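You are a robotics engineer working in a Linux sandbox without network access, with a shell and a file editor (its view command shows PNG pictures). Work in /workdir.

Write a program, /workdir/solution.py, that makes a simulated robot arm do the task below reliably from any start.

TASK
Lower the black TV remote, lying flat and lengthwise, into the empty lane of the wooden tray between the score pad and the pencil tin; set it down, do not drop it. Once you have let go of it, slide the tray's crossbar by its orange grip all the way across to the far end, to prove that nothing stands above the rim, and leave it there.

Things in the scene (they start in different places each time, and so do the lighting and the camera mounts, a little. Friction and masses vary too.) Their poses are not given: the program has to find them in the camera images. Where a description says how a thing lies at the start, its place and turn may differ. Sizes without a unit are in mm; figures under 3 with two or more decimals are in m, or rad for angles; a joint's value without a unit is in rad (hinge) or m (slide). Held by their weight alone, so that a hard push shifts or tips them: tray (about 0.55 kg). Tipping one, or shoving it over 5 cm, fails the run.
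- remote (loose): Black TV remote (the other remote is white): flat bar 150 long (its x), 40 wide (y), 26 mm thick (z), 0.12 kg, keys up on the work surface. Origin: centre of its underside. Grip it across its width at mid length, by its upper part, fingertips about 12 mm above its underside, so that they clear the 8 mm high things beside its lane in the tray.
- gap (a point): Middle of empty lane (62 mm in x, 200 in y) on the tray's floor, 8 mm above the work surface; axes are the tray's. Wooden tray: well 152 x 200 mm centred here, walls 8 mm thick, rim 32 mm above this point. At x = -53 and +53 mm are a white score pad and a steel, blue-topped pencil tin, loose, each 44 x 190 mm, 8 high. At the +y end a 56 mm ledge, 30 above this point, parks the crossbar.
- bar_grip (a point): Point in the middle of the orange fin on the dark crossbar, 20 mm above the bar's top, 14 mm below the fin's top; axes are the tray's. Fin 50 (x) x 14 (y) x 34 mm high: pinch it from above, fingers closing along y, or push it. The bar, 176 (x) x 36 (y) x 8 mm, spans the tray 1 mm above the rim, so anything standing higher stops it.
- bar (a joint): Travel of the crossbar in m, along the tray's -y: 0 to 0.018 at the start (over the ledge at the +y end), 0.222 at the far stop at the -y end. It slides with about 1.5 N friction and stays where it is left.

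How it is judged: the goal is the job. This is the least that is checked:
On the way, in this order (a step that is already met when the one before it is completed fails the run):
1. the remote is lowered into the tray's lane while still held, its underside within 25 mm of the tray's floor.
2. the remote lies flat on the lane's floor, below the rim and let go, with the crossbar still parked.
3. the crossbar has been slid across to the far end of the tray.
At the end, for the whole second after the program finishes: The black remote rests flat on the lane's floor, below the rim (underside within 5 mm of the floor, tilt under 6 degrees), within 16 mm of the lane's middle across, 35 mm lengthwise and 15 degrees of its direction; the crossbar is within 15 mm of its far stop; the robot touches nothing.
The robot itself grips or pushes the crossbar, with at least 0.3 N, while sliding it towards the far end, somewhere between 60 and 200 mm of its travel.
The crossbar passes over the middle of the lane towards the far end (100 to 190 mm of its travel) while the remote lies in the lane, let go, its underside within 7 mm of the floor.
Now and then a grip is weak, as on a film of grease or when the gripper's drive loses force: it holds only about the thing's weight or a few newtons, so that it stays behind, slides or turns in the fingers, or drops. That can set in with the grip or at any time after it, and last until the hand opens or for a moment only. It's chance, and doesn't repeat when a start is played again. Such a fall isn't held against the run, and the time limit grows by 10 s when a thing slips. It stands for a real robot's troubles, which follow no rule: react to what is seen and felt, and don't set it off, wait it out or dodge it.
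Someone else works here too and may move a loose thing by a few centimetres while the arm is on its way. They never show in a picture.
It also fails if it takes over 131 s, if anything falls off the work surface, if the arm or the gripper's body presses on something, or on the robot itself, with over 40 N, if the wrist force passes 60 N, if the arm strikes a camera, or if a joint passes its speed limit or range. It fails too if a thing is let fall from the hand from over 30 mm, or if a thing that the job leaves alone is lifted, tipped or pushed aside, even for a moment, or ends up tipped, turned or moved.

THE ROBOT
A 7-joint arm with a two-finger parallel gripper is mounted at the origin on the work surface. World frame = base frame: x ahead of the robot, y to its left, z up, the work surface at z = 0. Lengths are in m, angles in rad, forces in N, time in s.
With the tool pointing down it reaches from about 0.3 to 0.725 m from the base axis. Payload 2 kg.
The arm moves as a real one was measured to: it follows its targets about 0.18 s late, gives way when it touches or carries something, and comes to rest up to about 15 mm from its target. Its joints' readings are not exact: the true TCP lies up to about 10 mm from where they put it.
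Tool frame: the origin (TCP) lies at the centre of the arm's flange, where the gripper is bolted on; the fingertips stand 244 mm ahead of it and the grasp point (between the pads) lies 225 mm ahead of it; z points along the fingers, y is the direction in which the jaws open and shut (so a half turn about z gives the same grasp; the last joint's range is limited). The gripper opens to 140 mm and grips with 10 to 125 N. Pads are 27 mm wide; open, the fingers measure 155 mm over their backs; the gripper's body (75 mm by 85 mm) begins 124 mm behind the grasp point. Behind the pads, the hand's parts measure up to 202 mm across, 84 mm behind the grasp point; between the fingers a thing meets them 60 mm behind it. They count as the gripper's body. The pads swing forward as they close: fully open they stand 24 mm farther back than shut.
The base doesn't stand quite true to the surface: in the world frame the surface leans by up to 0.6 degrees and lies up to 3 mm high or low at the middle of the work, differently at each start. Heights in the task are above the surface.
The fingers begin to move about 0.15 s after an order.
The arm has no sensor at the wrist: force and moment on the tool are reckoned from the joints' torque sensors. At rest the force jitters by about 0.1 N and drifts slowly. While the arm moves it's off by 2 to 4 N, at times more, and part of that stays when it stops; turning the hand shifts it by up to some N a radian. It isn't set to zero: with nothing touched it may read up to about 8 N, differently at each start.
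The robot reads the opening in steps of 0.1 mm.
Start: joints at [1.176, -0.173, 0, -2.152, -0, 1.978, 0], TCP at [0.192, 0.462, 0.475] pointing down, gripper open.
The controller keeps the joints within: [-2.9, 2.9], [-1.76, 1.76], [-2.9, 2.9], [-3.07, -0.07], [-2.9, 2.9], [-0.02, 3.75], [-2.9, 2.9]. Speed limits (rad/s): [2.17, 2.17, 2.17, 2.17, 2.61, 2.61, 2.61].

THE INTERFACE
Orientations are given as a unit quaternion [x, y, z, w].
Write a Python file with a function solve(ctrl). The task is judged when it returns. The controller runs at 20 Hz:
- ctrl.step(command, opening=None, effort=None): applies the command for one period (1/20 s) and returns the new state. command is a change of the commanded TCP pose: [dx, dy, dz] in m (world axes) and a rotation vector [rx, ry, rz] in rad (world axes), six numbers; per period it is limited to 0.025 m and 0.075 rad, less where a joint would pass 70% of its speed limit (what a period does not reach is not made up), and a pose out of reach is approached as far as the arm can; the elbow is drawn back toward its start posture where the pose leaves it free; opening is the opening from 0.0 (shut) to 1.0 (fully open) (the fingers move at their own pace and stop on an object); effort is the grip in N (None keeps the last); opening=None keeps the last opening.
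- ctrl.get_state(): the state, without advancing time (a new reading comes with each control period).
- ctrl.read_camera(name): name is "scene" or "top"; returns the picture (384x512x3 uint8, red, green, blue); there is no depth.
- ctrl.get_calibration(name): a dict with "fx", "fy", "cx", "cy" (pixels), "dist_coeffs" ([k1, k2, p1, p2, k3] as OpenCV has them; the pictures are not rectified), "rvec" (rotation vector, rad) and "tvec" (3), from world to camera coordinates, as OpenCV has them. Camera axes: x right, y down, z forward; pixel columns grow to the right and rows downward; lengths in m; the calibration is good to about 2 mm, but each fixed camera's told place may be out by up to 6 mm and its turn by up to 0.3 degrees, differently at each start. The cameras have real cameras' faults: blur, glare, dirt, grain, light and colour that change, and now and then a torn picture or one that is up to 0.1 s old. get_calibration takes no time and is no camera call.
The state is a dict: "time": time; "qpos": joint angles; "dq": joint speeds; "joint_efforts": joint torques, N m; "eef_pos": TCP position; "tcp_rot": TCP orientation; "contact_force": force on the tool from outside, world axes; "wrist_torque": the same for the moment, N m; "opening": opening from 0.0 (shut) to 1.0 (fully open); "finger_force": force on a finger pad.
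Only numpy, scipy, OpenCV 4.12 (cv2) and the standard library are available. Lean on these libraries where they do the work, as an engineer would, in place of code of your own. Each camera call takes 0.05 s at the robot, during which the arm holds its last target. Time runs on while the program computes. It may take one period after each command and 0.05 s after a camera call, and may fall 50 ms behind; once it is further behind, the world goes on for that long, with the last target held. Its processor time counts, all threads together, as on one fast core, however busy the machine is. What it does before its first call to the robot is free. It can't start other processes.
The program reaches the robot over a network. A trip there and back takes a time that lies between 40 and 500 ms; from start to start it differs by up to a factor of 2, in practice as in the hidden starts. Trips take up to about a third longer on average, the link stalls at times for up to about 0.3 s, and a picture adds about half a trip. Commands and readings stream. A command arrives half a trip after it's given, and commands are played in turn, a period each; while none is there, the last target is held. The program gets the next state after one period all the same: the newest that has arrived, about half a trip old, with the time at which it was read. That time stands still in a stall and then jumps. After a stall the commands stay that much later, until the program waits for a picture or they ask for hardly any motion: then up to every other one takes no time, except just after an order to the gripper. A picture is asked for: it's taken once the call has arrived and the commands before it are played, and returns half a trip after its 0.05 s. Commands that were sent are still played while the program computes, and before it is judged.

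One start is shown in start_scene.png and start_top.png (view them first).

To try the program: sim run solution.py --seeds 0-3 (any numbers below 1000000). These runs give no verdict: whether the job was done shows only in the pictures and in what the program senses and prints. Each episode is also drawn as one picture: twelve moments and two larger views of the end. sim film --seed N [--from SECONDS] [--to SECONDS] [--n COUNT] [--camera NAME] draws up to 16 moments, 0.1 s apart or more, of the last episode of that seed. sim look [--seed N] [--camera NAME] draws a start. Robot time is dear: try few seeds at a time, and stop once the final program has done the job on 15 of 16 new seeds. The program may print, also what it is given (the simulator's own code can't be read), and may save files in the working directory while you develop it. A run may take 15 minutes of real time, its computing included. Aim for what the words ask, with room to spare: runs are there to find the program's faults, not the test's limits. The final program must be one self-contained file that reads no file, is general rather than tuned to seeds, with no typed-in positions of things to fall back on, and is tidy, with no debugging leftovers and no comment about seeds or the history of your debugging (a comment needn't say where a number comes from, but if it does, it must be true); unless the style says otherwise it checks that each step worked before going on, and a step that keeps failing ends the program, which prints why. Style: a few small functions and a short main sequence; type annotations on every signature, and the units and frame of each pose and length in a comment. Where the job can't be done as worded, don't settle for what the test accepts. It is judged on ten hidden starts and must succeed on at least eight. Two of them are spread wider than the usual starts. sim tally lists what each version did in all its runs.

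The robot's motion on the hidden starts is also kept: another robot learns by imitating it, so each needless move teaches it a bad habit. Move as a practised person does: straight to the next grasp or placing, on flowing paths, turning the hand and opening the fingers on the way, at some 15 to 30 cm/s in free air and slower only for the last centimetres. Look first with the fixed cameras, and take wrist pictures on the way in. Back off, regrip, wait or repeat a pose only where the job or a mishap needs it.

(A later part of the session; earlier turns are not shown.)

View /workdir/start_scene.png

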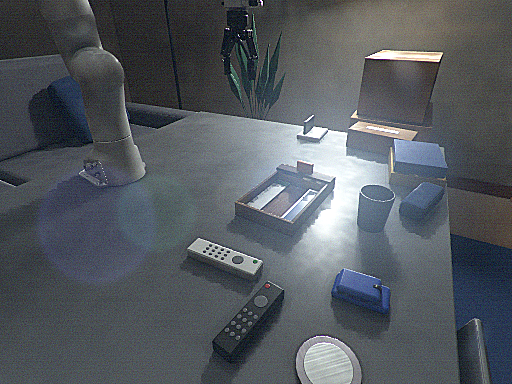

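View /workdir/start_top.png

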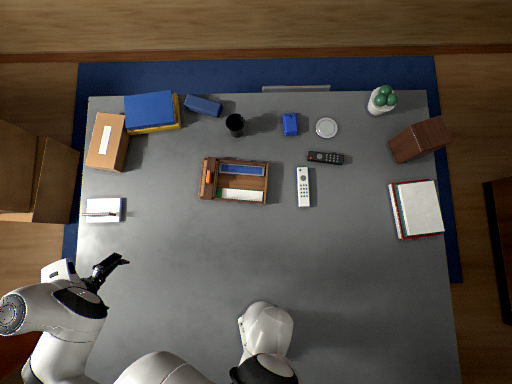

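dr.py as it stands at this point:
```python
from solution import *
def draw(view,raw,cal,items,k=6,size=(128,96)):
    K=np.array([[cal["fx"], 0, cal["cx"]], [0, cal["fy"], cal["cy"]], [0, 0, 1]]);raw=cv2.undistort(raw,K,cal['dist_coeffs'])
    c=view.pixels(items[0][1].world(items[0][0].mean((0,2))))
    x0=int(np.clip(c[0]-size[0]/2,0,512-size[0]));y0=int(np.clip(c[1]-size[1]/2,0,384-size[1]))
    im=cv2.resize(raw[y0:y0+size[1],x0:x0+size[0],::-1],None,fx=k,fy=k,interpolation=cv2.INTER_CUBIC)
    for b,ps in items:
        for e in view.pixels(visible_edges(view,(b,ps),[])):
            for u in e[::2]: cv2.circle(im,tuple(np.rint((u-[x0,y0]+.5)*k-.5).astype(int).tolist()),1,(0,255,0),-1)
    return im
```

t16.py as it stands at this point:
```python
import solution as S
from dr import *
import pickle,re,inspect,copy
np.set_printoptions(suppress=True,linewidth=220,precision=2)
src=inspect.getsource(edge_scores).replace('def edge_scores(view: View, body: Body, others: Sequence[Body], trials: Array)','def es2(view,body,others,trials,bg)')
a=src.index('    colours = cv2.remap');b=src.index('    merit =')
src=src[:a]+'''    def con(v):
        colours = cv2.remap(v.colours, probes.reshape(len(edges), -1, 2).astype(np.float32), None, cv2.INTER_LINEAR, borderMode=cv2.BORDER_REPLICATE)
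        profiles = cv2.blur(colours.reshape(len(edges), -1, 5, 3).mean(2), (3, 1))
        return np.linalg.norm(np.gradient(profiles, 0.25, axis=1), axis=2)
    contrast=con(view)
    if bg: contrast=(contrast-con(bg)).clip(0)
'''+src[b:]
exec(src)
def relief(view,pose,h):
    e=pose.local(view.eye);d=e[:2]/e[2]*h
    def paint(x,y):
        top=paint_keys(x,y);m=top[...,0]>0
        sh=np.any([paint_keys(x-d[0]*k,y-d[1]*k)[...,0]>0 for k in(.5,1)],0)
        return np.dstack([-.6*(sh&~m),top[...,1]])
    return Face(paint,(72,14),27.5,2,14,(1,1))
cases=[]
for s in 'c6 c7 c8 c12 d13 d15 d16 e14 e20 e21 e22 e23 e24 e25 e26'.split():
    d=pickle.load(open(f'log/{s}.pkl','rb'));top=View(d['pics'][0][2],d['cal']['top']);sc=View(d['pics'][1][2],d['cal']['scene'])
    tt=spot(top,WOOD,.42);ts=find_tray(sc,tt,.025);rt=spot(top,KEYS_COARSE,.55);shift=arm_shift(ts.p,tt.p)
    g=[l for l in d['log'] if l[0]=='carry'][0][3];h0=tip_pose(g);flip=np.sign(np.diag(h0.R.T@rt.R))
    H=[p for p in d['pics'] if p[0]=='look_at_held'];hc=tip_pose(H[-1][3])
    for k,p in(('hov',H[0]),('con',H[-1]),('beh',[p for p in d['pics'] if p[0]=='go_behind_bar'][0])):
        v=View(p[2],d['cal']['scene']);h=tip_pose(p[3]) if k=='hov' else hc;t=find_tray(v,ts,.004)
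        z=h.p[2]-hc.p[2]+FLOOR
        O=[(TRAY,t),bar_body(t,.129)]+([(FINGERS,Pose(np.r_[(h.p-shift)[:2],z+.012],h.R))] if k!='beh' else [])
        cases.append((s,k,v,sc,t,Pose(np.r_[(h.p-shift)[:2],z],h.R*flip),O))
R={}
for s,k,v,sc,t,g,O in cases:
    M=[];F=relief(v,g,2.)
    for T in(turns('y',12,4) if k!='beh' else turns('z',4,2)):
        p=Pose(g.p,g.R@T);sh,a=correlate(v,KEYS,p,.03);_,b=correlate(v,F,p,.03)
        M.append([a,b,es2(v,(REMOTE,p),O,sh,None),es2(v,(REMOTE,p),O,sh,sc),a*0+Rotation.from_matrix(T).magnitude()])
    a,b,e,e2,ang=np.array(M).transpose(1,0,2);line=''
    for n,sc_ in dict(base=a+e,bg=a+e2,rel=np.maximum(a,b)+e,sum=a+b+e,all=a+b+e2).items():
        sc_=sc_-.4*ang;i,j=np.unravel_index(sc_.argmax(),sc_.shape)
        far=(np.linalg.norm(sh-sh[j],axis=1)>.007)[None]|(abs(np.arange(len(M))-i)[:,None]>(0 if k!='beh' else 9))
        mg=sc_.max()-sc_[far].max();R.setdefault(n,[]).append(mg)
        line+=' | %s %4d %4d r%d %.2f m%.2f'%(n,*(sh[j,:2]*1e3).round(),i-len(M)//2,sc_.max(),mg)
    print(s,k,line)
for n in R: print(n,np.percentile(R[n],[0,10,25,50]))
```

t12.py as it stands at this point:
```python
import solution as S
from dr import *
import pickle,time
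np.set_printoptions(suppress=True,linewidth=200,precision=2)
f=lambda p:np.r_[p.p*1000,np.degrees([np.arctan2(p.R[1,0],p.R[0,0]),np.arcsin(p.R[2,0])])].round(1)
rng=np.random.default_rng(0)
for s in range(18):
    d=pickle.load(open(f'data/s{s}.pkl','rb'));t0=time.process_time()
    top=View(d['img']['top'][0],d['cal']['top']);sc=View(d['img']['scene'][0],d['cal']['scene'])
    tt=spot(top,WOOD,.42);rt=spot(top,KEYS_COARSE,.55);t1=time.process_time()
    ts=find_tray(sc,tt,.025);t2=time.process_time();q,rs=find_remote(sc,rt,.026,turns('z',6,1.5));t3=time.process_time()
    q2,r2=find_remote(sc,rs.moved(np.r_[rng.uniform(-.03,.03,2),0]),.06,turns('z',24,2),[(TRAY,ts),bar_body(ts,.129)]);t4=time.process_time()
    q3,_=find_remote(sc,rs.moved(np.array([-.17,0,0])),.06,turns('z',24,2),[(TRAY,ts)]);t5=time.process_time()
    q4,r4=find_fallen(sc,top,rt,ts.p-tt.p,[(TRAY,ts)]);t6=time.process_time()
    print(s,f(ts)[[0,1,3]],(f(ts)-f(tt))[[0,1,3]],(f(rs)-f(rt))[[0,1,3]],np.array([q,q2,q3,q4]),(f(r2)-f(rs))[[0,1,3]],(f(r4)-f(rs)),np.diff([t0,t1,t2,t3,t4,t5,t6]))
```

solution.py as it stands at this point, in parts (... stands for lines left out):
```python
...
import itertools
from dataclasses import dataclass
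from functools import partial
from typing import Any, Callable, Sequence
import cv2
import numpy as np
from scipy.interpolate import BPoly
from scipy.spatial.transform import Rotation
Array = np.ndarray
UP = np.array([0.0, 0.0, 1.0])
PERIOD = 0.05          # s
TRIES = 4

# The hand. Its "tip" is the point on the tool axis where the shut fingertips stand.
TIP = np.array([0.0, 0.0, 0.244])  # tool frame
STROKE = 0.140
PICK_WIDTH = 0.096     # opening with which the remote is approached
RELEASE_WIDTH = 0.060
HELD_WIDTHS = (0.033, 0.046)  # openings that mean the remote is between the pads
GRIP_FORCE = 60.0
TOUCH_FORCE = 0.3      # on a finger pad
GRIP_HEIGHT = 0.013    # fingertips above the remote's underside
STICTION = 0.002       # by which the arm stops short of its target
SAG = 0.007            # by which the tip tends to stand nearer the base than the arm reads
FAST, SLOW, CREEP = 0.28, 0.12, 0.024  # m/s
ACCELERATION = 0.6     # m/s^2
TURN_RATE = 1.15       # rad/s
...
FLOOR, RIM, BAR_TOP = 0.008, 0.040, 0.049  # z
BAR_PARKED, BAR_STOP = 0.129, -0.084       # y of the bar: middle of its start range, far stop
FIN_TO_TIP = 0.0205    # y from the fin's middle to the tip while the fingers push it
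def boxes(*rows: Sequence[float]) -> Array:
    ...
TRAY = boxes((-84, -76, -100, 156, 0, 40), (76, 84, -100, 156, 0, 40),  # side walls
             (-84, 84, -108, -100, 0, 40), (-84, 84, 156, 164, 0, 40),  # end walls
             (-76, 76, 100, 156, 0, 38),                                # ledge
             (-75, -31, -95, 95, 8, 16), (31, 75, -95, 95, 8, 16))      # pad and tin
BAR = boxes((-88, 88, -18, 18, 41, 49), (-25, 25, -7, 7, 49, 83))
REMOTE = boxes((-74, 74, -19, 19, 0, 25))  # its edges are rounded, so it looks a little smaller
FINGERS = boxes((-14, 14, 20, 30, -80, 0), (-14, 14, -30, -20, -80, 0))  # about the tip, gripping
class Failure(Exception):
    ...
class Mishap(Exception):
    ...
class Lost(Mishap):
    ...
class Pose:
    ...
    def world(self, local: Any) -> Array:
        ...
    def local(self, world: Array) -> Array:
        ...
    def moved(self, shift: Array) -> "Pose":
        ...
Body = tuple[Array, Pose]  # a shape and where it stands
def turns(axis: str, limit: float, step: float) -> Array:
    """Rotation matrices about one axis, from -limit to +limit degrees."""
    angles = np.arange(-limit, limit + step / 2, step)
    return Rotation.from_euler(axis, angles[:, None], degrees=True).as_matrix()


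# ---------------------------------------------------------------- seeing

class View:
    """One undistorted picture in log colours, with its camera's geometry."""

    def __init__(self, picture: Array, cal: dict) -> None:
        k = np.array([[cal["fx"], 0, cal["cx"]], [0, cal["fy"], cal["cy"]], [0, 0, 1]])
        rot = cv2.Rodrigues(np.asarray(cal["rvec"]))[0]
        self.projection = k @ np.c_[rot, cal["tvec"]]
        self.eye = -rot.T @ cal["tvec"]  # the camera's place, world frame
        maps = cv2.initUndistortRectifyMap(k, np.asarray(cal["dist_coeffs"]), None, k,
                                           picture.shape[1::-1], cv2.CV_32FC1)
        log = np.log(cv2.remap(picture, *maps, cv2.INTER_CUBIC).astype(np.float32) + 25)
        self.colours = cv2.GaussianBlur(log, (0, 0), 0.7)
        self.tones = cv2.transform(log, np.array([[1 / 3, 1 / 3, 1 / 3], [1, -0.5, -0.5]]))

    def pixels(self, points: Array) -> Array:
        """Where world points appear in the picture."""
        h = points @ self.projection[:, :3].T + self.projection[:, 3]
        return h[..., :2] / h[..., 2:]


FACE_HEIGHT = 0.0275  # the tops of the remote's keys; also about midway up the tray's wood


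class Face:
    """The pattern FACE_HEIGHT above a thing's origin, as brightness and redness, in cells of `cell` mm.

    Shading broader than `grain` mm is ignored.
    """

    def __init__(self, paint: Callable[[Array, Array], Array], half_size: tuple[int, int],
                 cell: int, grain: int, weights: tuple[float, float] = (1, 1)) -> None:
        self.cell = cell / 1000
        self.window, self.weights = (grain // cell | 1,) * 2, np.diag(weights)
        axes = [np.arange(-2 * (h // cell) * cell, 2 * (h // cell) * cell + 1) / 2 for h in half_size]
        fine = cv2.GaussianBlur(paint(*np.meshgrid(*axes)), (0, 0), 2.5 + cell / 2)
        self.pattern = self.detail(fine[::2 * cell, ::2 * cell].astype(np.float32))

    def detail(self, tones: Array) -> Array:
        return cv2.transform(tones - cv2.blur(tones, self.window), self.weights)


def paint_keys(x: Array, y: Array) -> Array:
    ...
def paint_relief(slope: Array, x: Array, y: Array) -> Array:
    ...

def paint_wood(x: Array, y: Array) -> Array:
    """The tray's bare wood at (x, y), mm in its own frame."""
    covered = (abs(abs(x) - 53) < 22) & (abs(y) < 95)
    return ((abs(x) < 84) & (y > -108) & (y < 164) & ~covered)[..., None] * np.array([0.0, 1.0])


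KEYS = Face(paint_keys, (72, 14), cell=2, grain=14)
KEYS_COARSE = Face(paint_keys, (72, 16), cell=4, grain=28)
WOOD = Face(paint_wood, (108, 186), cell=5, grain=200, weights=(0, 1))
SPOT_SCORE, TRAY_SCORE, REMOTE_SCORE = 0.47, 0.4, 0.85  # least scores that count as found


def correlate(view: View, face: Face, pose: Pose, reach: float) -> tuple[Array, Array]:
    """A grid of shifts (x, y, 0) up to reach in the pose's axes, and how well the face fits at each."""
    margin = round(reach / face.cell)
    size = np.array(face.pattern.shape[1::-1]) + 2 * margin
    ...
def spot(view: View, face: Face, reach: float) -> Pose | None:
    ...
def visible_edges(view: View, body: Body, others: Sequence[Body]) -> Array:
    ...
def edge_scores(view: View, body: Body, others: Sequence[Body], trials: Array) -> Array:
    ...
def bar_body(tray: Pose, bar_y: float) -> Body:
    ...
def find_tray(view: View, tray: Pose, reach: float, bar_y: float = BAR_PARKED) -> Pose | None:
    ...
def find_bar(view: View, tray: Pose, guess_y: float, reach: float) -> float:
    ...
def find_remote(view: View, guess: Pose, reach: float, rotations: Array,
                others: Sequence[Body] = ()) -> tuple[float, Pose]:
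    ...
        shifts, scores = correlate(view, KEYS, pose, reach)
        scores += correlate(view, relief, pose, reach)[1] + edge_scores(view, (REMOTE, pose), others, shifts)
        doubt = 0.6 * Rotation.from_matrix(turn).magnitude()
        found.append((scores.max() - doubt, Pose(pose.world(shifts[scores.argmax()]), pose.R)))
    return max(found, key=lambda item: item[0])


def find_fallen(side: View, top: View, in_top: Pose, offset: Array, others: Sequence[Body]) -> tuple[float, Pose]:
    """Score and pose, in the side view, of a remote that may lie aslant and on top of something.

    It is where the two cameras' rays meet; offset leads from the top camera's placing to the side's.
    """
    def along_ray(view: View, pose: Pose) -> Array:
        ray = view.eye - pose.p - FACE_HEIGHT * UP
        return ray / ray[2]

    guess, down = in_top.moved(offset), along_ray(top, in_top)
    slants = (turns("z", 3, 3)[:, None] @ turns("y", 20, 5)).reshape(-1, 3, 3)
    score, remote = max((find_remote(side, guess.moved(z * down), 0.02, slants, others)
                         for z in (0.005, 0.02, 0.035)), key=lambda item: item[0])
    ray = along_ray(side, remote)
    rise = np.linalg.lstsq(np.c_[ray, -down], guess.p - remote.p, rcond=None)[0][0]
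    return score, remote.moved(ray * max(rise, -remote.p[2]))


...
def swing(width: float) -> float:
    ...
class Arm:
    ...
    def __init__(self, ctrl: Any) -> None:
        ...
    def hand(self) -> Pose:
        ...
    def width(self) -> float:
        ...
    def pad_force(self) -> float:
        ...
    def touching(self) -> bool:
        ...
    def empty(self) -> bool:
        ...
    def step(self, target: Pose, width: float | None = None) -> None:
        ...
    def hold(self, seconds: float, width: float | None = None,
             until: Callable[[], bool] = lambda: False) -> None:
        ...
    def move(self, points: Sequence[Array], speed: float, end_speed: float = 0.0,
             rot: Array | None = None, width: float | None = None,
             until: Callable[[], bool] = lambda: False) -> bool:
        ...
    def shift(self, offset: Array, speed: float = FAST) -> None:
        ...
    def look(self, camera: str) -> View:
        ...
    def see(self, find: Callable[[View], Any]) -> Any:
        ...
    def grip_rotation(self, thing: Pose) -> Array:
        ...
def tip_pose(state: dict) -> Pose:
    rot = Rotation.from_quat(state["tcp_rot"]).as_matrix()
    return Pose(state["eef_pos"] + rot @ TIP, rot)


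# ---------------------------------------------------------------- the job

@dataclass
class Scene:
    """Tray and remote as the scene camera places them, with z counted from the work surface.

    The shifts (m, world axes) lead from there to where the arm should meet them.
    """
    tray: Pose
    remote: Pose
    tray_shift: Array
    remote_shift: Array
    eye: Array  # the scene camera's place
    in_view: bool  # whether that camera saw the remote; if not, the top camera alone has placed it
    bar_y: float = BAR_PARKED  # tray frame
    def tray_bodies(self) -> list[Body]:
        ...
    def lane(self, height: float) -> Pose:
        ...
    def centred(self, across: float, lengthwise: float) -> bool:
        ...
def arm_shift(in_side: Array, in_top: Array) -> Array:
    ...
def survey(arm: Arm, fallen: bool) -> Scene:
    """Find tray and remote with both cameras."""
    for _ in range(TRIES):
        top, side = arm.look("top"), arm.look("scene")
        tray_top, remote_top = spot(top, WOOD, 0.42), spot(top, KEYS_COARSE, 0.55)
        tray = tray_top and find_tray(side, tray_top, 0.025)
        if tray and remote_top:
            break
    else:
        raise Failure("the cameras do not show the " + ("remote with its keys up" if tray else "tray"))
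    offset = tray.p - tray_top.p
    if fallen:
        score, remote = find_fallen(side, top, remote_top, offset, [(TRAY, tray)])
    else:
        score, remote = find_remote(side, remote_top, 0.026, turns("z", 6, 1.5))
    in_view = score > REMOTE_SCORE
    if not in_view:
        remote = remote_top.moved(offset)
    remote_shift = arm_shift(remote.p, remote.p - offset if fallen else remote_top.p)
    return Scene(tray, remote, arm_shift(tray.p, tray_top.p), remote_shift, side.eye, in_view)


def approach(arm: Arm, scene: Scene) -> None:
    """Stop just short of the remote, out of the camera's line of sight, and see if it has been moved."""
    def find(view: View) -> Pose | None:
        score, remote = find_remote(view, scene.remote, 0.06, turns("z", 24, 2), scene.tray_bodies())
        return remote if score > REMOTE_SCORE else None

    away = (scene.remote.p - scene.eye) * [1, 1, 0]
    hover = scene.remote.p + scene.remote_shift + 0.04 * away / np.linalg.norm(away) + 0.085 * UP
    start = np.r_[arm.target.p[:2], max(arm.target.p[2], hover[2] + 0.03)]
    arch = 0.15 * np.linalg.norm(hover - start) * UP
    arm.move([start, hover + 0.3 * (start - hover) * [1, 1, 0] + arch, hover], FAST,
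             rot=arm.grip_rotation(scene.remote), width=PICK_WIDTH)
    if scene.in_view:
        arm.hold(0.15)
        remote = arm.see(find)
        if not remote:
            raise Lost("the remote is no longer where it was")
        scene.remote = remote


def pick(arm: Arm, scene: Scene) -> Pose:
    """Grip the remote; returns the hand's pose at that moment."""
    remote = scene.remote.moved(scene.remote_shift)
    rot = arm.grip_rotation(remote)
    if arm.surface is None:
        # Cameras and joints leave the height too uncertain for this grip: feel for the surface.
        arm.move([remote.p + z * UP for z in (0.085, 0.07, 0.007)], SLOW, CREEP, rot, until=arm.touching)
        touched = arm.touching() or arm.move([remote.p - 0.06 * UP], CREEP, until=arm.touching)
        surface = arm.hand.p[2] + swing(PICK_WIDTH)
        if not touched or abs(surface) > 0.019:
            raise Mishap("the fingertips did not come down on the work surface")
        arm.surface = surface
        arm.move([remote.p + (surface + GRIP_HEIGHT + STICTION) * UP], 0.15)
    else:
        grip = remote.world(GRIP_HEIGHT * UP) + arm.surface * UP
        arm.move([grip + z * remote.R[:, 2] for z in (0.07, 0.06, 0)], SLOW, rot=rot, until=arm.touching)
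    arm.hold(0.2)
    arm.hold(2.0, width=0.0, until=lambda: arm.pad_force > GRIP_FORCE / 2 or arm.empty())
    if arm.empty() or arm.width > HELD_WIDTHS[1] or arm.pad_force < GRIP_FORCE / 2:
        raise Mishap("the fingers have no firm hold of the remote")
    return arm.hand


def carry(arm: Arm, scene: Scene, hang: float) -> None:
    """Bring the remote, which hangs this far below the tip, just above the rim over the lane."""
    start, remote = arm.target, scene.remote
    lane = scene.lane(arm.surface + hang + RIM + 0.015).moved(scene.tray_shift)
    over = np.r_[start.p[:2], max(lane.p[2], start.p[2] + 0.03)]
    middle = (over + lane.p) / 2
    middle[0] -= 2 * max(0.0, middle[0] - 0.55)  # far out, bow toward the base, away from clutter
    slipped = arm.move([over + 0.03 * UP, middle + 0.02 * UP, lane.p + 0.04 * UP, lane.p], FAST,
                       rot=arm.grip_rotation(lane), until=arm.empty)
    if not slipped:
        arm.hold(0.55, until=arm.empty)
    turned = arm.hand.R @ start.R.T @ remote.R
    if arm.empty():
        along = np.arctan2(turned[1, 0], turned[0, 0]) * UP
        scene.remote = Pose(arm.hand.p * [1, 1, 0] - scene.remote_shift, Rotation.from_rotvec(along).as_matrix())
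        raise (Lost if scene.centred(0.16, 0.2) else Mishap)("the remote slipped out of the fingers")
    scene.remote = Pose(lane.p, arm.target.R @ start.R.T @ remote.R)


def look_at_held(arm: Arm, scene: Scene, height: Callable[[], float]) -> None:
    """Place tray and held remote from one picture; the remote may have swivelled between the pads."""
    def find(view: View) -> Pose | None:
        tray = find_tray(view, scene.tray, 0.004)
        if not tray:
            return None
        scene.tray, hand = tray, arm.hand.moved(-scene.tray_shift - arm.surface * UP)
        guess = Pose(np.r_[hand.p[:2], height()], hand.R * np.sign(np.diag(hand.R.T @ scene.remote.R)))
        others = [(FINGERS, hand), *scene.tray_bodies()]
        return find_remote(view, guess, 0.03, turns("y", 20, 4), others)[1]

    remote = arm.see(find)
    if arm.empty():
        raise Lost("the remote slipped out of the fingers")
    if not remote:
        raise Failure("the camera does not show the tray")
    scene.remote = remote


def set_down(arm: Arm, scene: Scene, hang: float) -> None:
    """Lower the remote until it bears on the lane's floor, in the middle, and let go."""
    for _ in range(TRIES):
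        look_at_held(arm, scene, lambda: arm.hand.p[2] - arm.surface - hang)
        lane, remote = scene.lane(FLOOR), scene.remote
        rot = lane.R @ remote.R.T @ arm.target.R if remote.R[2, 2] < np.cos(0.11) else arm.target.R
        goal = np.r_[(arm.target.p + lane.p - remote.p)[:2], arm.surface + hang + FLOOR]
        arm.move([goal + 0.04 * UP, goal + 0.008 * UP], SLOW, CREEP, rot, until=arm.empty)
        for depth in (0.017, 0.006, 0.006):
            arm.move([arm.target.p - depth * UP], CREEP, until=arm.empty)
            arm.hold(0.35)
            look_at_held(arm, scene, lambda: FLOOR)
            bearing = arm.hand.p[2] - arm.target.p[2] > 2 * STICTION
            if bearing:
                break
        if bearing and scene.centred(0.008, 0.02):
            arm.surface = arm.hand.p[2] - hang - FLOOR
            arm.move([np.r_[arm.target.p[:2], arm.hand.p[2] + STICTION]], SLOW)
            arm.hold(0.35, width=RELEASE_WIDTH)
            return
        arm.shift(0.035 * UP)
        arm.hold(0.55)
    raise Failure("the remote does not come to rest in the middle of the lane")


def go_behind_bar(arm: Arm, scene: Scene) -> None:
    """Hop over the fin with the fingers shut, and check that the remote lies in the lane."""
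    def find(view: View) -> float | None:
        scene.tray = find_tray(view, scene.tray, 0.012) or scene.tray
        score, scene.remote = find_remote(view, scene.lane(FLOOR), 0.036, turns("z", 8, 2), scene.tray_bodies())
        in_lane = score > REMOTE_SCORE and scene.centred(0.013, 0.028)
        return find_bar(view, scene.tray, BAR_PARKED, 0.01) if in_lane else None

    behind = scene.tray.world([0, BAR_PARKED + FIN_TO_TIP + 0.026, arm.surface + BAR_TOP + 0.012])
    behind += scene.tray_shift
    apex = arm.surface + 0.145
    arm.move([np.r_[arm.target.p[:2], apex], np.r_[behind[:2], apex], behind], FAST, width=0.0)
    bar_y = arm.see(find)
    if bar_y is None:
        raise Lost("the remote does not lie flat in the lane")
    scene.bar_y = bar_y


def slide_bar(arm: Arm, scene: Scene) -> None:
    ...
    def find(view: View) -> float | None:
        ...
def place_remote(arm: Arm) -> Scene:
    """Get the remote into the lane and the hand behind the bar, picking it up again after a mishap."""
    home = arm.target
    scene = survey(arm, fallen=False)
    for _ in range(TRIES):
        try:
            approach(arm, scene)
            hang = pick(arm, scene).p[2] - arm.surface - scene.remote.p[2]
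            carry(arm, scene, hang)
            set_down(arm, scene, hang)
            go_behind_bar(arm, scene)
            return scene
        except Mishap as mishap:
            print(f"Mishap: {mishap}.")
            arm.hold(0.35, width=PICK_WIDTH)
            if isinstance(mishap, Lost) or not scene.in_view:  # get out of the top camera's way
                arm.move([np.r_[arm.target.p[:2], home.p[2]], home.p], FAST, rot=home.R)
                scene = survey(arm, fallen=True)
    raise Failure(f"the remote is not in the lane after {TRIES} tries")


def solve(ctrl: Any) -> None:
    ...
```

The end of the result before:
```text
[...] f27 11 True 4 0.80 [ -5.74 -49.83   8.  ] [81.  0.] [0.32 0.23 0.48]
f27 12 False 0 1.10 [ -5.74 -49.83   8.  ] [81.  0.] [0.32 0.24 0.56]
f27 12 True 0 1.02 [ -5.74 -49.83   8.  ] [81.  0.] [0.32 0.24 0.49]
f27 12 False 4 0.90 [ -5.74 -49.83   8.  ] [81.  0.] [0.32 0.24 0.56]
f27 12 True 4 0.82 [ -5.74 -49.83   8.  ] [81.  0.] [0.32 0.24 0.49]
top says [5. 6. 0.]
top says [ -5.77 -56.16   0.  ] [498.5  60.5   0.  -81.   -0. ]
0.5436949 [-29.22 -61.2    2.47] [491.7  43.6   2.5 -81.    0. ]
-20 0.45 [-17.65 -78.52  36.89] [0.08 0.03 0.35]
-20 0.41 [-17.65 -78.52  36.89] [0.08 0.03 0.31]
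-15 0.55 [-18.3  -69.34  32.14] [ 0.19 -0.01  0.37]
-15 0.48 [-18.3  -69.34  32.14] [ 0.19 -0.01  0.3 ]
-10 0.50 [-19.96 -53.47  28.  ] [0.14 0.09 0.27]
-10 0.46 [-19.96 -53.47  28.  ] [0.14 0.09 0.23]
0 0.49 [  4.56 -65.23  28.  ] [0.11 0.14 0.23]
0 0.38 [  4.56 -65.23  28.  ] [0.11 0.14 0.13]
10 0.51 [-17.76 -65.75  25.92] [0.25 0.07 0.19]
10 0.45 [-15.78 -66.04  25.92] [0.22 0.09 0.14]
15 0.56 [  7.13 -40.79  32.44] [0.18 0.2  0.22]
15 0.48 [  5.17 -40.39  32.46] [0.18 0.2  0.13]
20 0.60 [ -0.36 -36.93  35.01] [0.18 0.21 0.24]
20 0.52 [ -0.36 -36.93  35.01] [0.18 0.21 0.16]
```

```bash
cd /workdir; cat > t19.py <<'E'
from dr import *
import pickle
d=pickle.load(open('log/f27.pkl','rb'));V=[View(p[2],d['cal'][p[1]]) for p in d['pics']];t=find_tray(V[1],spot(V[0],WOOD,.42),.025)
L=lambda x,y:Pose(t.world([x,y,.008]),np.c_[t.R[:,1],-t.R[:,0],UP])
g=lambda i:(255*(d['pics'][i][2]/255)**2.).astype(np.uint8)
o=[draw(V[8],g(8),d['cal']['scene'],it,9,(100,80)) for it in([(TRAY,t)],[(REMOTE,L(-.006,.01))],[(REMOTE,L(.004,.006))])]
o.append(draw(V[10],d['pics'][10][2],d['cal']['top'],[(TRAY,find_tray(V[10],spot(V[10],WOOD,.42),.01))],9,(100,80)))
cv2.imwrite('pics/z.png',np.vstack([np.hstack(o[:2]),np.hstack(o[2:])]))
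E
python3 t19.py
```

View /workdir/pics/z.png

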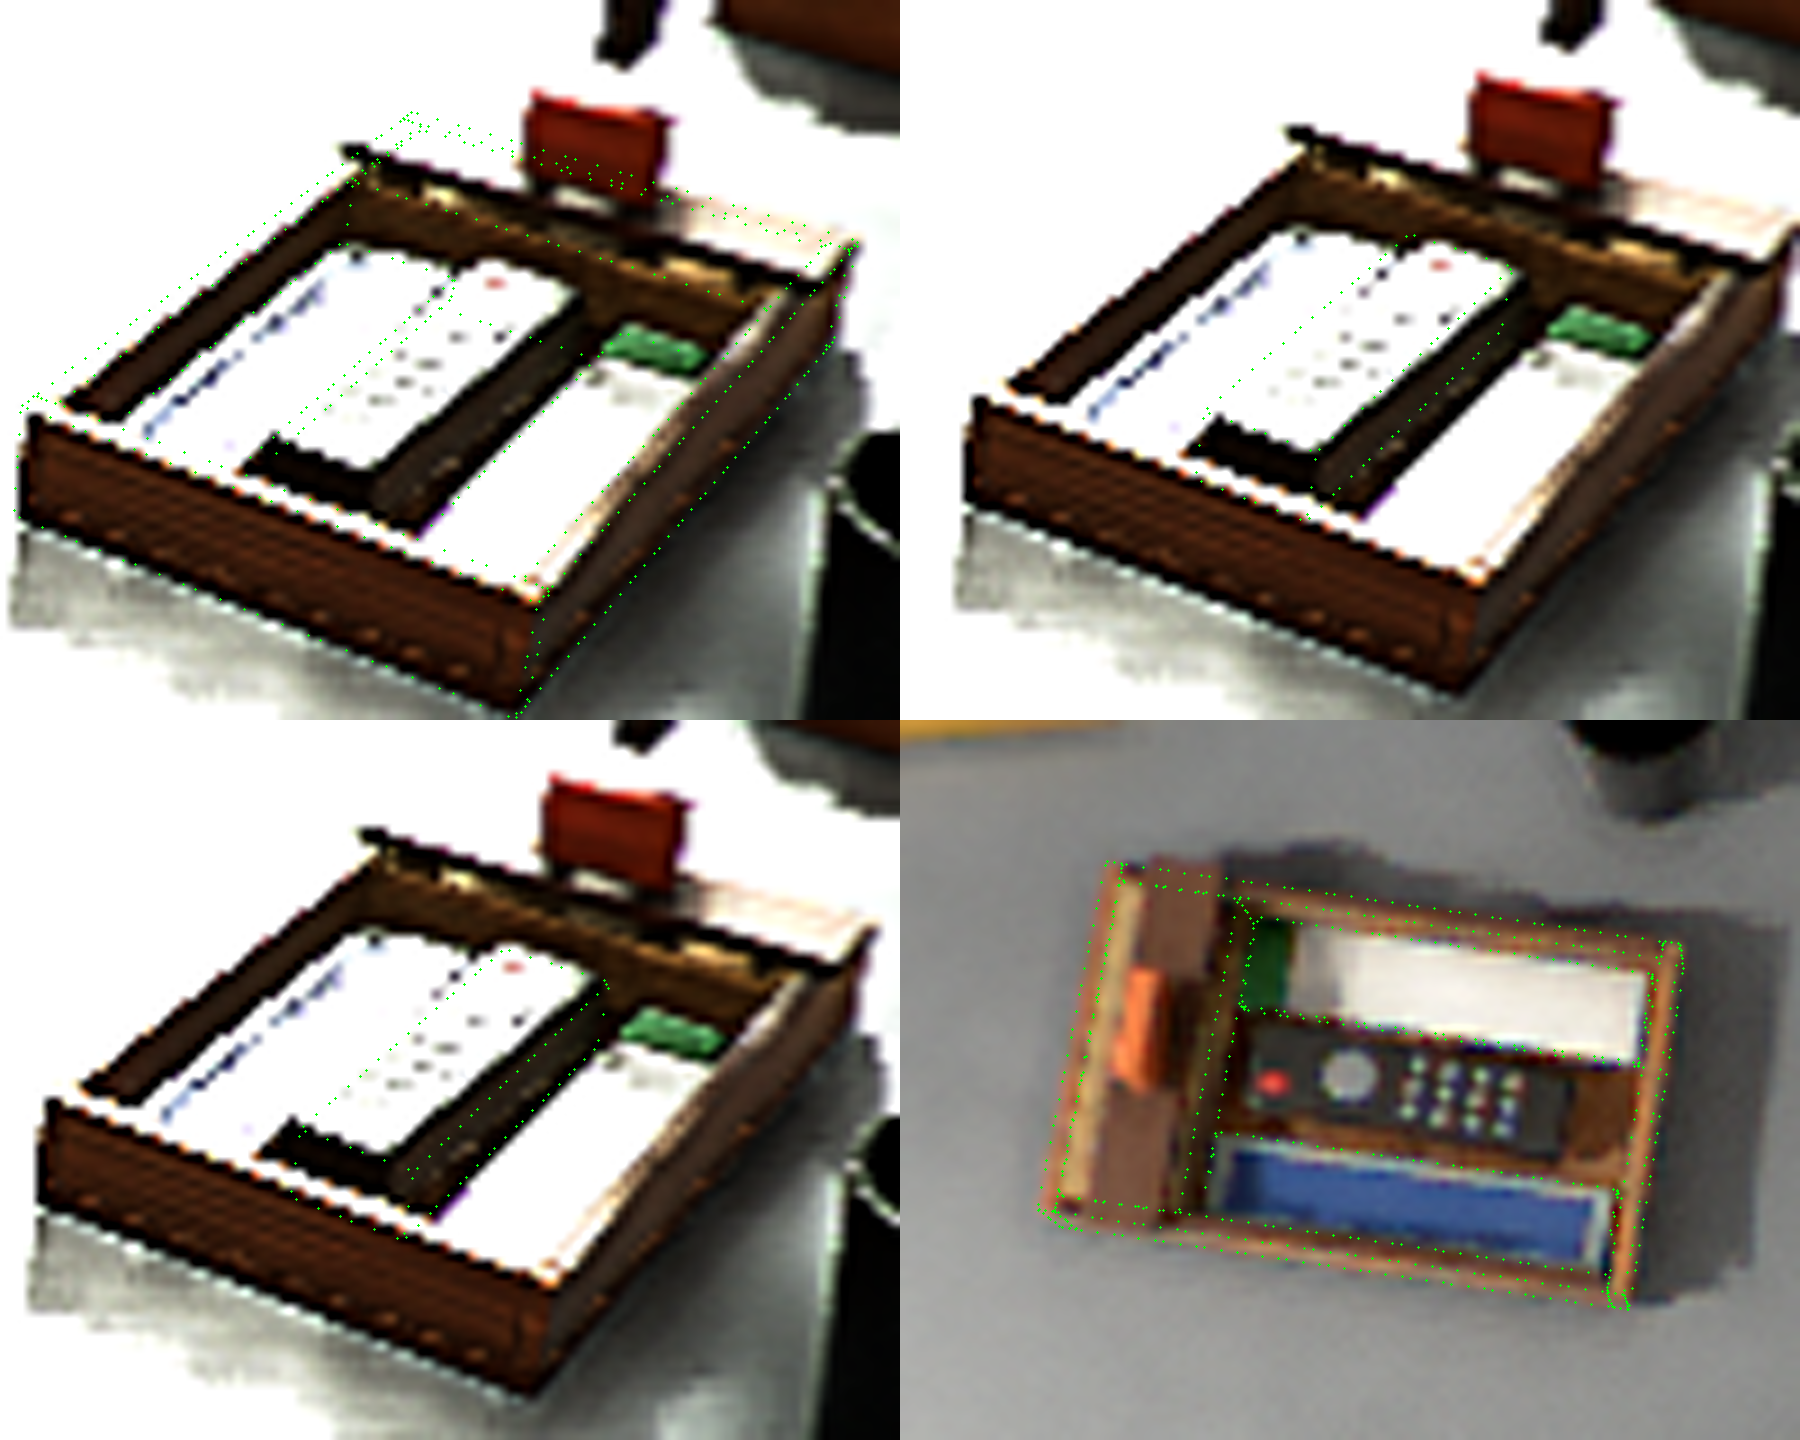

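```bash
cd /workdir; python3 - <<'E'
t=open('t16.py').read()
body=t[:t.index('R={}')].replace("e24 e25 e26'","e24 e25 e26 f27 f30'").replace("g=[l for l in d['log'] if l[0]=='carry'][0][3]","g=[l for l in d['log'] if l[0]=='carry'][0][3]").replace("H=[p for p in d['pics'] if p[0]=='look_at_held'];","H=[p for p in d['pics'] if p[0]=='look_at_held'];H=H[:2] if s=='f27' else H;")
body+='''
d=pickle.load(open('log/f29.pkl','rb'));V=[View(p[2],d['cal'][p[1]]) for p in d['pics']];t=find_tray(V[1],spot(V[0],WOOD,.42),.025);rt=spot(V[3],KEYS_COARSE,.55)
cases.append(('f29','hov',V[4],V[1],t,Pose(t.world([-.012,-.066,.03]),rt.R@Rotation.from_euler('y',-15,degrees=True).as_matrix()),[(TRAY,t)]))
def mk(mode):
    def detail(self,tones):
        x=cv2.transform(tones - cv2.blur(tones, self.window), self.weights)
        if mode[0]=='t': return np.tanh(x/mode[1])
        if mode[0]=='l': return x/(np.sqrt(cv2.blur((x*x).sum(2),(mode[2],)*2))[...,None]+mode[1])
        return x
    return detail
for mode in[('n',),('t',.2),('t',.1),('t',.04),('l',.03,7),('l',.01,7),('l',.03,11)]:
  Face.detail=mk(mode);K=Face(paint_keys,(72,14),2,14);out={}
  for s,k,v,sc,t,g,O in cases:
    M=[];eye=g.local(v.eye);F=Face(partial(paint_relief, eye / eye[2]), (72, 14), cell=2, grain=14)
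    for T in(turns('y',12,4) if k!='beh' else turns('z',4,2)):
        p=Pose(g.p,g.R@T);sh,a=correlate(v,K,p,.06 if k=='beh' else .03);_,b=correlate(v,F,p,.06 if k=='beh' else .03)
        M.append([a,b,es2(v,(REMOTE,p),O,sh,None),es2(v,(REMOTE,p),O,sh,sc),a*0+Rotation.from_matrix(T).magnitude()])
    a,b,e,e2,ang=np.array(M).transpose(1,0,2)
    for n,sc_ in dict(sum=a+b+e,all=a+b+e2).items():
        sc_=sc_-.6*ang;i,j=np.unravel_index(sc_.argmax(),sc_.shape)
        far=(abs(sh-sh[j])>[.015,.005,1]).any(1)[None]|(ang<0)
        out.setdefault(n,[]).append((sc_.max()-sc_[far].max(),s+k,*(sh[j,:2]*1e3).round().tolist(),int(i-len(M)//2),round(float(sc_.max()),2)))
  for n,o in out.items():
    print(mode,n,np.percentile([x[0] for x in o],[0,10,25,50]),'minscore',min(x[-1] for x in o),[(round(float(x[0]),2),*x[1:]) for x in o if x[1][:3] in('f27','f29')],[x[1] for x in sorted(o)[:4]])
'''
open('t20.py','w').write(body)
E
python3 t20.py
```

```text
('n',) sum [0.06 0.1  0.19 0.31] minscore 0.56 [(0.21, 'f27hov', 8.0, 2.0, 0, 1.07), (0.17, 'f27con', 8.0, 2.0, 0, 1.05), (0.1, 'f27beh', -52.0, 0.0, 0, 1.1), (0.1, 'f29hov', 4.0, -6.0, -1, 0.56)] ['f30hov', 'f30con', 'e21con', 'e21hov']
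('n',) all [0.04 0.1  0.22 0.34] minscore 0.51 [(0.22, 'f27hov', 8.0, 2.0, 0, 0.95), (0.15, 'f27con', 8.0, 2.0, 0, 0.97), (0.09, 'f27beh', -52.0, 0.0, 0, 1.02), (0.11, 'f29hov', 2.0, -6.0, 0, 0.51)] ['f30con', 'f30hov', 'f30beh', 'e21con']
('t', 0.2) sum [0.01 0.13 0.2  0.33] minscore 0.59 [(0.21, 'f27hov', 8.0, 2.0, 0, 1.13), (0.26, 'f27con', 8.0, 2.0, 0, 1.19), (0.01, 'f27beh', -52.0, 0.0, 0, 1.0), (0.13, 'f29hov', 4.0, -6.0, -1, 0.59)] ['f27beh', 'f30con', 'f30hov', 'e21con']
('t', 0.2) all [0.   0.11 0.23 0.37] minscore 0.52 [(0.23, 'f27hov', 8.0, 2.0, 0, 1.01), (0.29, 'f27con', 8.0, 2.0, 0, 1.12), (0.0, 'f27beh', 8.0, 0.0, 0, 0.93), (0.11, 'f29hov', 4.0, -6.0, -1, 0.52)] ['f27beh', 'f30hov', 'f30con', 'f30beh']
('t', 0.1) sum [0.02 0.11 0.2  0.32] minscore 0.6 [(0.2, 'f27hov', 8.0, 2.0, 0, 1.15), (0.28, 'f27con', 8.0, 2.0, 0, 1.21), (0.13, 'f27beh', 8.0, 0.0, 0, 1.05), (0.14, 'f29hov', 6.0, -6.0, -1, 0.6)] ['f30con', 'f30hov', 'e23con', 'e21con']
('t', 0.1) all [0.01 0.12 0.23 0.34] minscore 0.54 [(0.24, 'f27hov', 8.0, 2.0, 0, 1.03), (0.3, 'f27con', 8.0, 2.0, 0, 1.14), (0.15, 'f27beh', 8.0, 0.0, 0, 0.98), (0.12, 'f29hov', 6.0, -6.0, -1, 0.54)] ['f30hov', 'f30con', 'c12con', 'f30beh']
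('t', 0.04) sum [0.01 0.1  0.19 0.26] minscore 0.62 [(0.19, 'f27hov', 8.0, 2.0, 0, 1.15), (0.25, 'f27con', 8.0, 2.0, 0, 1.17), (0.24, 'f27beh', 8.0, 0.0, 0, 1.1), (0.13, 'f29hov', 6.0, -6.0, -1, 0.62)] ['f30hov', 'f30con', 'f30beh', 'e14beh']
('t', 0.04) all [0.01 0.1  0.22 0.3 ] minscore 0.56 [(0.24, 'f27hov', 8.0, 2.0, 0, 1.02), (0.27, 'f27con', 8.0, 2.0, 0, 1.1), (0.23, 'f27beh', 8.0, 0.0, 0, 1.03), (0.14, 'f29hov', 6.0, -6.0, -1, 0.56)] ['f30hov', 'f30beh', 'c12con', 'f30con']
('l', 0.03, 7) sum [0.01 0.12 0.21 0.34] minscore 0.57 [(0.2, 'f27hov', 8.0, 2.0, 0, 1.17), (0.26, 'f27con', 8.0, 2.0, 0, 1.23), (0.21, 'f27beh', 8.0, 0.0, 0, 1.19), (0.15, 'f29hov', -2.0, -8.0, 0, 0.57)] ['f30con', 'e14beh', 'f30hov', 'e21hov']
('l', 0.03, 7) all [0.01 0.16 0.26 0.34] minscore 0.51 [(0.24, 'f27hov', 8.0, 0.0, 0, 1.06), (0.29, 'f27con', 8.0, 2.0, 0, 1.16), (0.23, 'f27beh', 8.0, 0.0, 0, 1.13), (0.17, 'f29hov', -2.0, -8.0, 0, 0.51)] ['f30con', 'f30beh', 'f30hov', 'c12con']
('l', 0.01, 7) sum [0.01 0.12 0.21 0.34] minscore 0.58 [(0.2, 'f27hov', 8.0, 2.0, 0, 1.18), (0.26, 'f27con', 8.0, 2.0, 0, 1.24), (0.28, 'f27beh', 8.0, 0.0, 0, 1.25), (0.16, 'f29hov', -2.0, -8.0, 0, 0.58)] ['f30con', 'e14beh', 'f30hov', 'e14con']
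('l', 0.01, 7) all [0.   0.17 0.27 0.34] minscore 0.52 [(0.24, 'f27hov', 8.0, 0.0, 0, 1.07), (0.3, 'f27con', 8.0, 2.0, 0, 1.17), (0.28, 'f27beh', 8.0, 0.0, 0, 1.18), (0.17, 'f29hov', -2.0, -8.0, 0, 0.52)] ['f30con', 'f30beh', 'f30hov', 'c12con']
('l', 0.03, 11) sum [0.03 0.13 0.21 0.34] minscore 0.61 [(0.19, 'f27hov', 8.0, 0.0, 0, 1.14), (0.24, 'f27con', 8.0, 2.0, 0, 1.19), (0.21, 'f27beh', 8.0, 0.0, 0, 1.16), (0.12, 'f29hov', 4.0, -6.0, -1, 0.61)] ['f30hov', 'f30con', 'f30beh', 'e21con']
('l', 0.03, 11) all [0.04 0.12 0.27 0.39] minscore 0.55 [(0.23, 'f27hov', 8.0, 0.0, 0, 1.03), (0.28, 'f27con', 8.0, 2.0, 0, 1.12), (0.22, 'f27beh', 8.0, 0.0, 0, 1.09), (0.1, 'f29hov', 4.0, -6.0, -1, 0.55)] ['f30con', 'f30hov', 'f30beh', 'f29hov']
/workdir/t20.py:40: RuntimeWarning: invalid value encountered in sqrt
  if mode[0]=='l': return x/(np.sqrt(cv2.blur((x*x).sum(2),(mode[2],)*2))[...,None]+mode[1])
```

```bash
cd /workdir; python3 - <<'E'
t=open('/workdir/solution.py').read()
def rep(a,b):
    global t
    assert t.count(a)==1,a
    t=t.replace(a,b)
rep("weights: tuple[float, float] = (1, 1))","gains: tuple[float, float])")
rep("self.window, self.weights = (grain // cell | 1,) * 2, np.diag(weights)","self.window, self.gains = (grain // cell | 1,) * 2, np.diag(gains).astype(float)")
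rep("return cv2.transform(tones - cv2.blur(tones, self.window), self.weights)","return np.tanh(cv2.transform(tones - cv2.blur(tones, self.window), self.gains))")
rep("    Shading broader than `grain` mm is ignored.\n","    Shading broader than `grain` mm is ignored. High gains make faint marks count like strong ones.\n")
rep("KEYS = Face(paint_keys, (72, 14), cell=2, grain=14)","key_face = partial(Face, half_size=(72, 14), cell=2, grain=14, gains=(14, 14))\nKEYS = key_face(paint_keys)")
rep("Face(partial(paint_relief, eye / eye[2]), (72, 14), cell=2, grain=14)","key_face(partial(paint_relief, eye / eye[2]))")
rep("cell=4, grain=28)","cell=4, grain=28, gains=(4, 4))")
rep("weights=(0, 1))","gains=(0, 2))")
rep("0.47, 0.4, 0.85 ","0.47, 0.4, 0.55 ")
rep("RELEASE_WIDTH = 0.060","RELEASE_WIDTH = 0.049  # narrow enough to keep the fingers' backs off pad and tin")
rep("    in_view: bool  # whether that camera saw the remote; if not, the top camera alone has placed it\n","    clarity: float  # the remote's score in that camera; 0 if the top camera alone has placed it\n")
rep('''    in_view = score > REMOTE_SCORE
    if not in_view:
        remote = remote_top.moved(offset)
''','''    if score < REMOTE_SCORE:
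        score, remote = 0.0, remote_top.moved(offset)
''')
rep("side.eye, in_view)","side.eye, score)")
rep("remote_top, offset, [(TRAY, tray)])","remote_top, offset, tray)")
rep("offset: Array, others: Sequence[Body]) -> tuple[float, Pose]:","offset: Array, tray: Pose) -> tuple[float, Pose]:")
rep("0.02, slants, others)","0.02, slants, [(TRAY, tray)])")
rep('''    rise = np.linalg.lstsq(np.c_[ray, -down], guess.p - remote.p, rcond=None)[0][0]
    return score, remote.moved(ray * max(rise, -remote.p[2]))
''','''    height = remote.p[2] + np.linalg.lstsq(np.c_[ray, -down], guess.p - remote.p, rcond=None)[0][0]
    ground = FLOOR if np.all(abs(tray.local(remote.p)[:2]) < (0.076, 0.1)) else 0.0
    return score, remote.moved(ray * ((ground if height < ground + 0.006 else height) - remote.p[2]))
''')
rep("        return remote if score > REMOTE_SCORE else None\n\n    away","        return remote if score > 0.6 * scene.clarity else None\n\n    away")
rep("    if scene.in_view:\n","    if scene.clarity:\n")
rep("or not scene.in_view:","or not scene.clarity:")
rep("arm.hold(2.0, width=0.0","arm.hold(1.8, width=0.0")
a=t.index("    turned = arm.hand.R @ start.R.T");b=t.index("    scene.remote = Pose(lane.p, arm.target.R")
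t=t[:a]+'''    if arm.empty():
        travelled = np.linalg.norm((arm.hand.p - start.p)[:2])
        raise (Lost if travelled > 0.04 or remote.p[2] > 0 else Mishap)("the remote slipped out of the fingers")
'''+t[b:]
rep("find_tray(view, scene.tray, 0.004)","find_tray(view, scene.tray, 0.008)")
rep("            arm.surface = arm.hand.p[2] - hang - FLOOR\n","            arm.surface += np.clip(arm.hand.p[2] - hang - FLOOR - arm.surface, -0.004, 0.004)\n")
rep("arm.move([np.r_[arm.target.p[:2], arm.hand.p[2] + STICTION]], SLOW)","arm.move([arm.hand.p + STICTION * UP], SLOW)  # stop pressing")
rep("np.r_[behind[:2], apex], behind], FAST, width=0.0)","np.r_[behind[:2], apex], behind], FAST,\n             rot=arm.grip_rotation(scene.lane(FLOOR)), width=0.0)")
open('/workdir/solution.py','w').write(t)
E
sed -i 's/ts.p-tt.p,\[(TRAY,ts)\])/ts.p-tt.p,ts)/' t12.py; python3 t12.py | cut -c1-170
python3 - <<'E'
from solution import *
import pickle,glob
for face,reach in((KEYS_COARSE,.55),(WOOD,.42)):
  out=[]
  for fn in sorted(glob.glob('data/s*.pkl'))+sorted(glob.glob('log/[ef][23]*.pkl')):
    d=pickle.load(open(fn,'rb'));top=View(d['img']['top'][1] if 'img' in d else d['pics'][0][2],d['cal']['top']);A=[]
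    for rot in turns("z", 177, 6):
        pose = Pose(np.array([0.5, 0.0, 0.0]), rot);sh,sc=correlate(top,face,pose,reach);k=sc>.25;A.append(np.c_[pose.world(sh[k]),sc[k],np.tile(rot[:2,0],(k.sum(),1))])
    A=np.vstack(A);b=A[A[:,3].argmax()];far=np.linalg.norm(A[:,:2]-b[:2],axis=1)>.08;fl=A[:,4:]@b[4:]<0
    out.append((b[3],A[far,3].max(),A[fl,3].max()))
  np.set_printoptions(linewidth=220);print(np.array(out).T.round(2))
E
```

```text
0 [536.6 153.  -19.6] [-14.3   6.5   1.4] [-10.1   3.7  -1.5] [1.3  1.33 0.39 1.29] [1.8 0.  0. ] [0.4 0.8 0.  1.5 0. ] [1.14 0.28 0.18 0.22 0.22 0.37]
1 [531.7  79.8 -10. ] [  7.  -12.5  -1. ] [  6.6 -14.1   0. ] [1.48 1.29 0.31 1.39] [-0.9  1.1  0. ] [-0.4  0.3  0.   0.   0. ] [1.14 0.16 0.21 0.25 0.21 0.37]
2 [450.2 -22.3 -16. ] [-8.2 -2.4 -1. ] [-6.3  0.5 -1.5] [1.52 1.43 0.39 1.37] [ 0.2 -0.3  0. ] [-0.9 -1.2  0.  -1.5  0. ] [1.12 0.27 0.17 0.21 0.21 0.34]
3 [558.5  12.1   3.7] [-0.9 -1.   0.7] [ 4.4 -0.5  0. ] [1.48 1.44 0.28 1.35] [0.5 0.9 0. ] [-0.6 -1.8  0.   3.   5. ] [1.1  0.15 0.2  0.29 0.24 0.39]
4 [455.7  61.7  -1.8] [-2.   9.4  1.2] [0.6 5.6 0. ] [1.56 1.39 0.38 1.47] [-0.3 -2.   0. ] [-0.2 -1.9  0.   0.   0. ] [1.11 0.22 0.2  0.23 0.21 0.36]
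5 [577.8  57.2  -8.4] [ 1.9 -6.7  0.6] [ 6.4 -5.5  1.5] [1.13 1.08 0.4  1.05] [-0.3 -1.9  2. ] [-0.3  0.   0.   1.5  0. ] [1.14 0.22 0.21 0.25 0.24 0.41]
6 [485.5 150.8  -5.1] [-1.9  9.9 -2.1] [-0.3  6.4  0. ] [1.29 1.21 0.39 1.23] [-0.1  0.1  0. ] [-0.9  0.   0.   0.   0. ] [1.14 0.28 0.15 0.23 0.21 0.36]
7 [564.7 139.5 -11.3] [-2.4  3.3 -2.3] [0.9 4.4 6. ] [1.39 1.36 0.33 1.12] [ 0.5 -1.   0. ] [ 1.2  2.6  0.  -6.  -5. ] [1.15 0.25 0.18 0.23 0.23 0.37]
8 [502.6 120.1  11.7] [ 7.3 -5.7  2.7] [ 6.1 -3.8 -1.5] [1.6  1.56 0.34 1.33] [-0.2 -0.1  0. ] [-1.1 -0.7  0.  -1.5  0. ] [1.12 0.28 0.17 0.23 0.21 0.32]
9 [512.9  98.6  11.1] [-12.5   3.5   2.1] [-8.7 -2.2  1.5] [1.4  1.45 0.36 1.23] [-0.3  0.1  0. ] [-0.4 -1.8  0.   1.5  0. ] [1.04 0.21 0.21 0.23 0.22 0.37]
10 [559.  104.2 -14.5] [1.6 5.7 0.5] [2.3 3.8 0. ] [1.59 1.44 0.33 1.56] [-0.3  0.4  0. ] [0.  0.1 0.  0.  0. ] [1.1  0.27 0.16 0.21 0.2  0.33]
11 [493.1 130.2 -18.1] [ 4.3 -8.   2.9] [ 5.  -8.9  1.5] [1.33 1.31 0.33 1.19] [-0.4 -0.2  0. ] [ 1.1 -0.2  0.  -1.5  0. ] [1.09 0.17 0.16 0.29 0.19 0.36]
12 [427.2 203.4   7.1] [  6.8 -11.8  -1.9] [ 4.4 -3.6  3. ] [1.32 1.34 0.42 1.23] [0.1 0.4 0. ] [ 4.6 -0.4  6.9  0.   0. ] [1.07 0.27 0.19 0.28 0.25 0.41]
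13 [638.2 139.7  -9.8] [-6.1 -4.5 -0.8] [-4.9 -2.8  0. ] [1.59 1.37 0.31 1.51] [ 1.2 -0.8  0. ] [-0.5  0.   0.   0.   0. ] [1.1  0.29 0.15 0.21 0.21 0.37]
14 [669.5  68.7  14.8] [ 2.1 -2.  -0.2] [ 0.3 -2.   0. ] [1.2  1.19 0.51 1.23] [-1.7  0.9  0. ] [-1.   0.3  0.   0.   0. ] [1.11 0.16 0.2  0.29 0.25 0.37]
15 [541.9 236.3 -19.1] [ 2.6 -5.7  1.9] [  5.4 -11.6   1.5] [1.45 1.47 0.31 1.4 ] [-1.4  0.5  0. ] [-1.2  1.   0.   1.5  0. ] [1.1  0.21 0.19 0.26 0.24 0.38]
16 [563.8 -56.3   5.1] [10.5  6.   2.1] [5.8 8.1 3. ] [1.41 1.41 0.27 1.26] [ 0.4 -0.4  0. ] [-1.1  0.4  0.   0.   0. ] [1.11 0.23 0.18 0.25 0.25 0.4 ]
17 [544.7  89.2  -5.4] [ 9.3 -6.4  3.6] [ 9.  -8.3  0. ] [1.52 1.5  0.31 1.42] [0.2 1.4 0. ] [-0.2  1.7  0.   0.   0. ] [1.15 0.27 0.17 0.22 0.23 0.38]
[[0.67 0.76 0.74 0.68 0.62 0.61 0.7  0.67 0.64 0.76 0.56 0.71 0.75 0.7  0.59 0.69 0.67 0.53 0.6  0.7  0.64 0.7  0.71 0.65 0.65 0.72 0.69 0.71 0.62]
 [0.41 0.41 0.4  0.42 0.4  0.41 0.41 0.4  0.41 0.43 0.37 0.43 0.39 0.41 0.4  0.42 0.4  0.38 0.39 0.39 0.43 0.42 0.44 0.42 0.39 0.4  0.41 0.4  0.41]
 [0.53 0.55 0.56 0.53 0.45 0.45 0.52 0.53 0.52 0.57 0.41 0.54 0.52 0.53 0.45 0.54 0.54 0.4  0.4  0.54 0.57 0.51 0.54 0.48 0.54 0.54 0.55 0.56 0.51]]
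[[0.77 0.82 0.83 0.76 0.82 0.76 0.75 0.79 0.77 0.79 0.81 0.82 0.85 0.8  0.79 0.81 0.83 0.75 0.81 0.79 0.81 0.8  0.78 0.77 0.79 0.81 0.81 0.8  0.86]
 [0.51 0.51 0.55 0.53 0.47 0.37 0.42 0.45 0.45 0.48 0.43 0.53 0.5  0.45 0.47 0.51 0.5  0.47 0.48 0.45 0.51 0.55 0.52 0.51 0.5  0.46 0.49 0.47 0.47]
 [0.57 0.64 0.62 0.6  0.62 0.58 0.6  0.62 0.6  0.61 0.63 0.62 0.63 0.61 0.62 0.61 0.62 0.56 0.63 0.6  0.63 0.6  0.61 0.6  0.63 0.61 0.63 0.62 0.66]]
```

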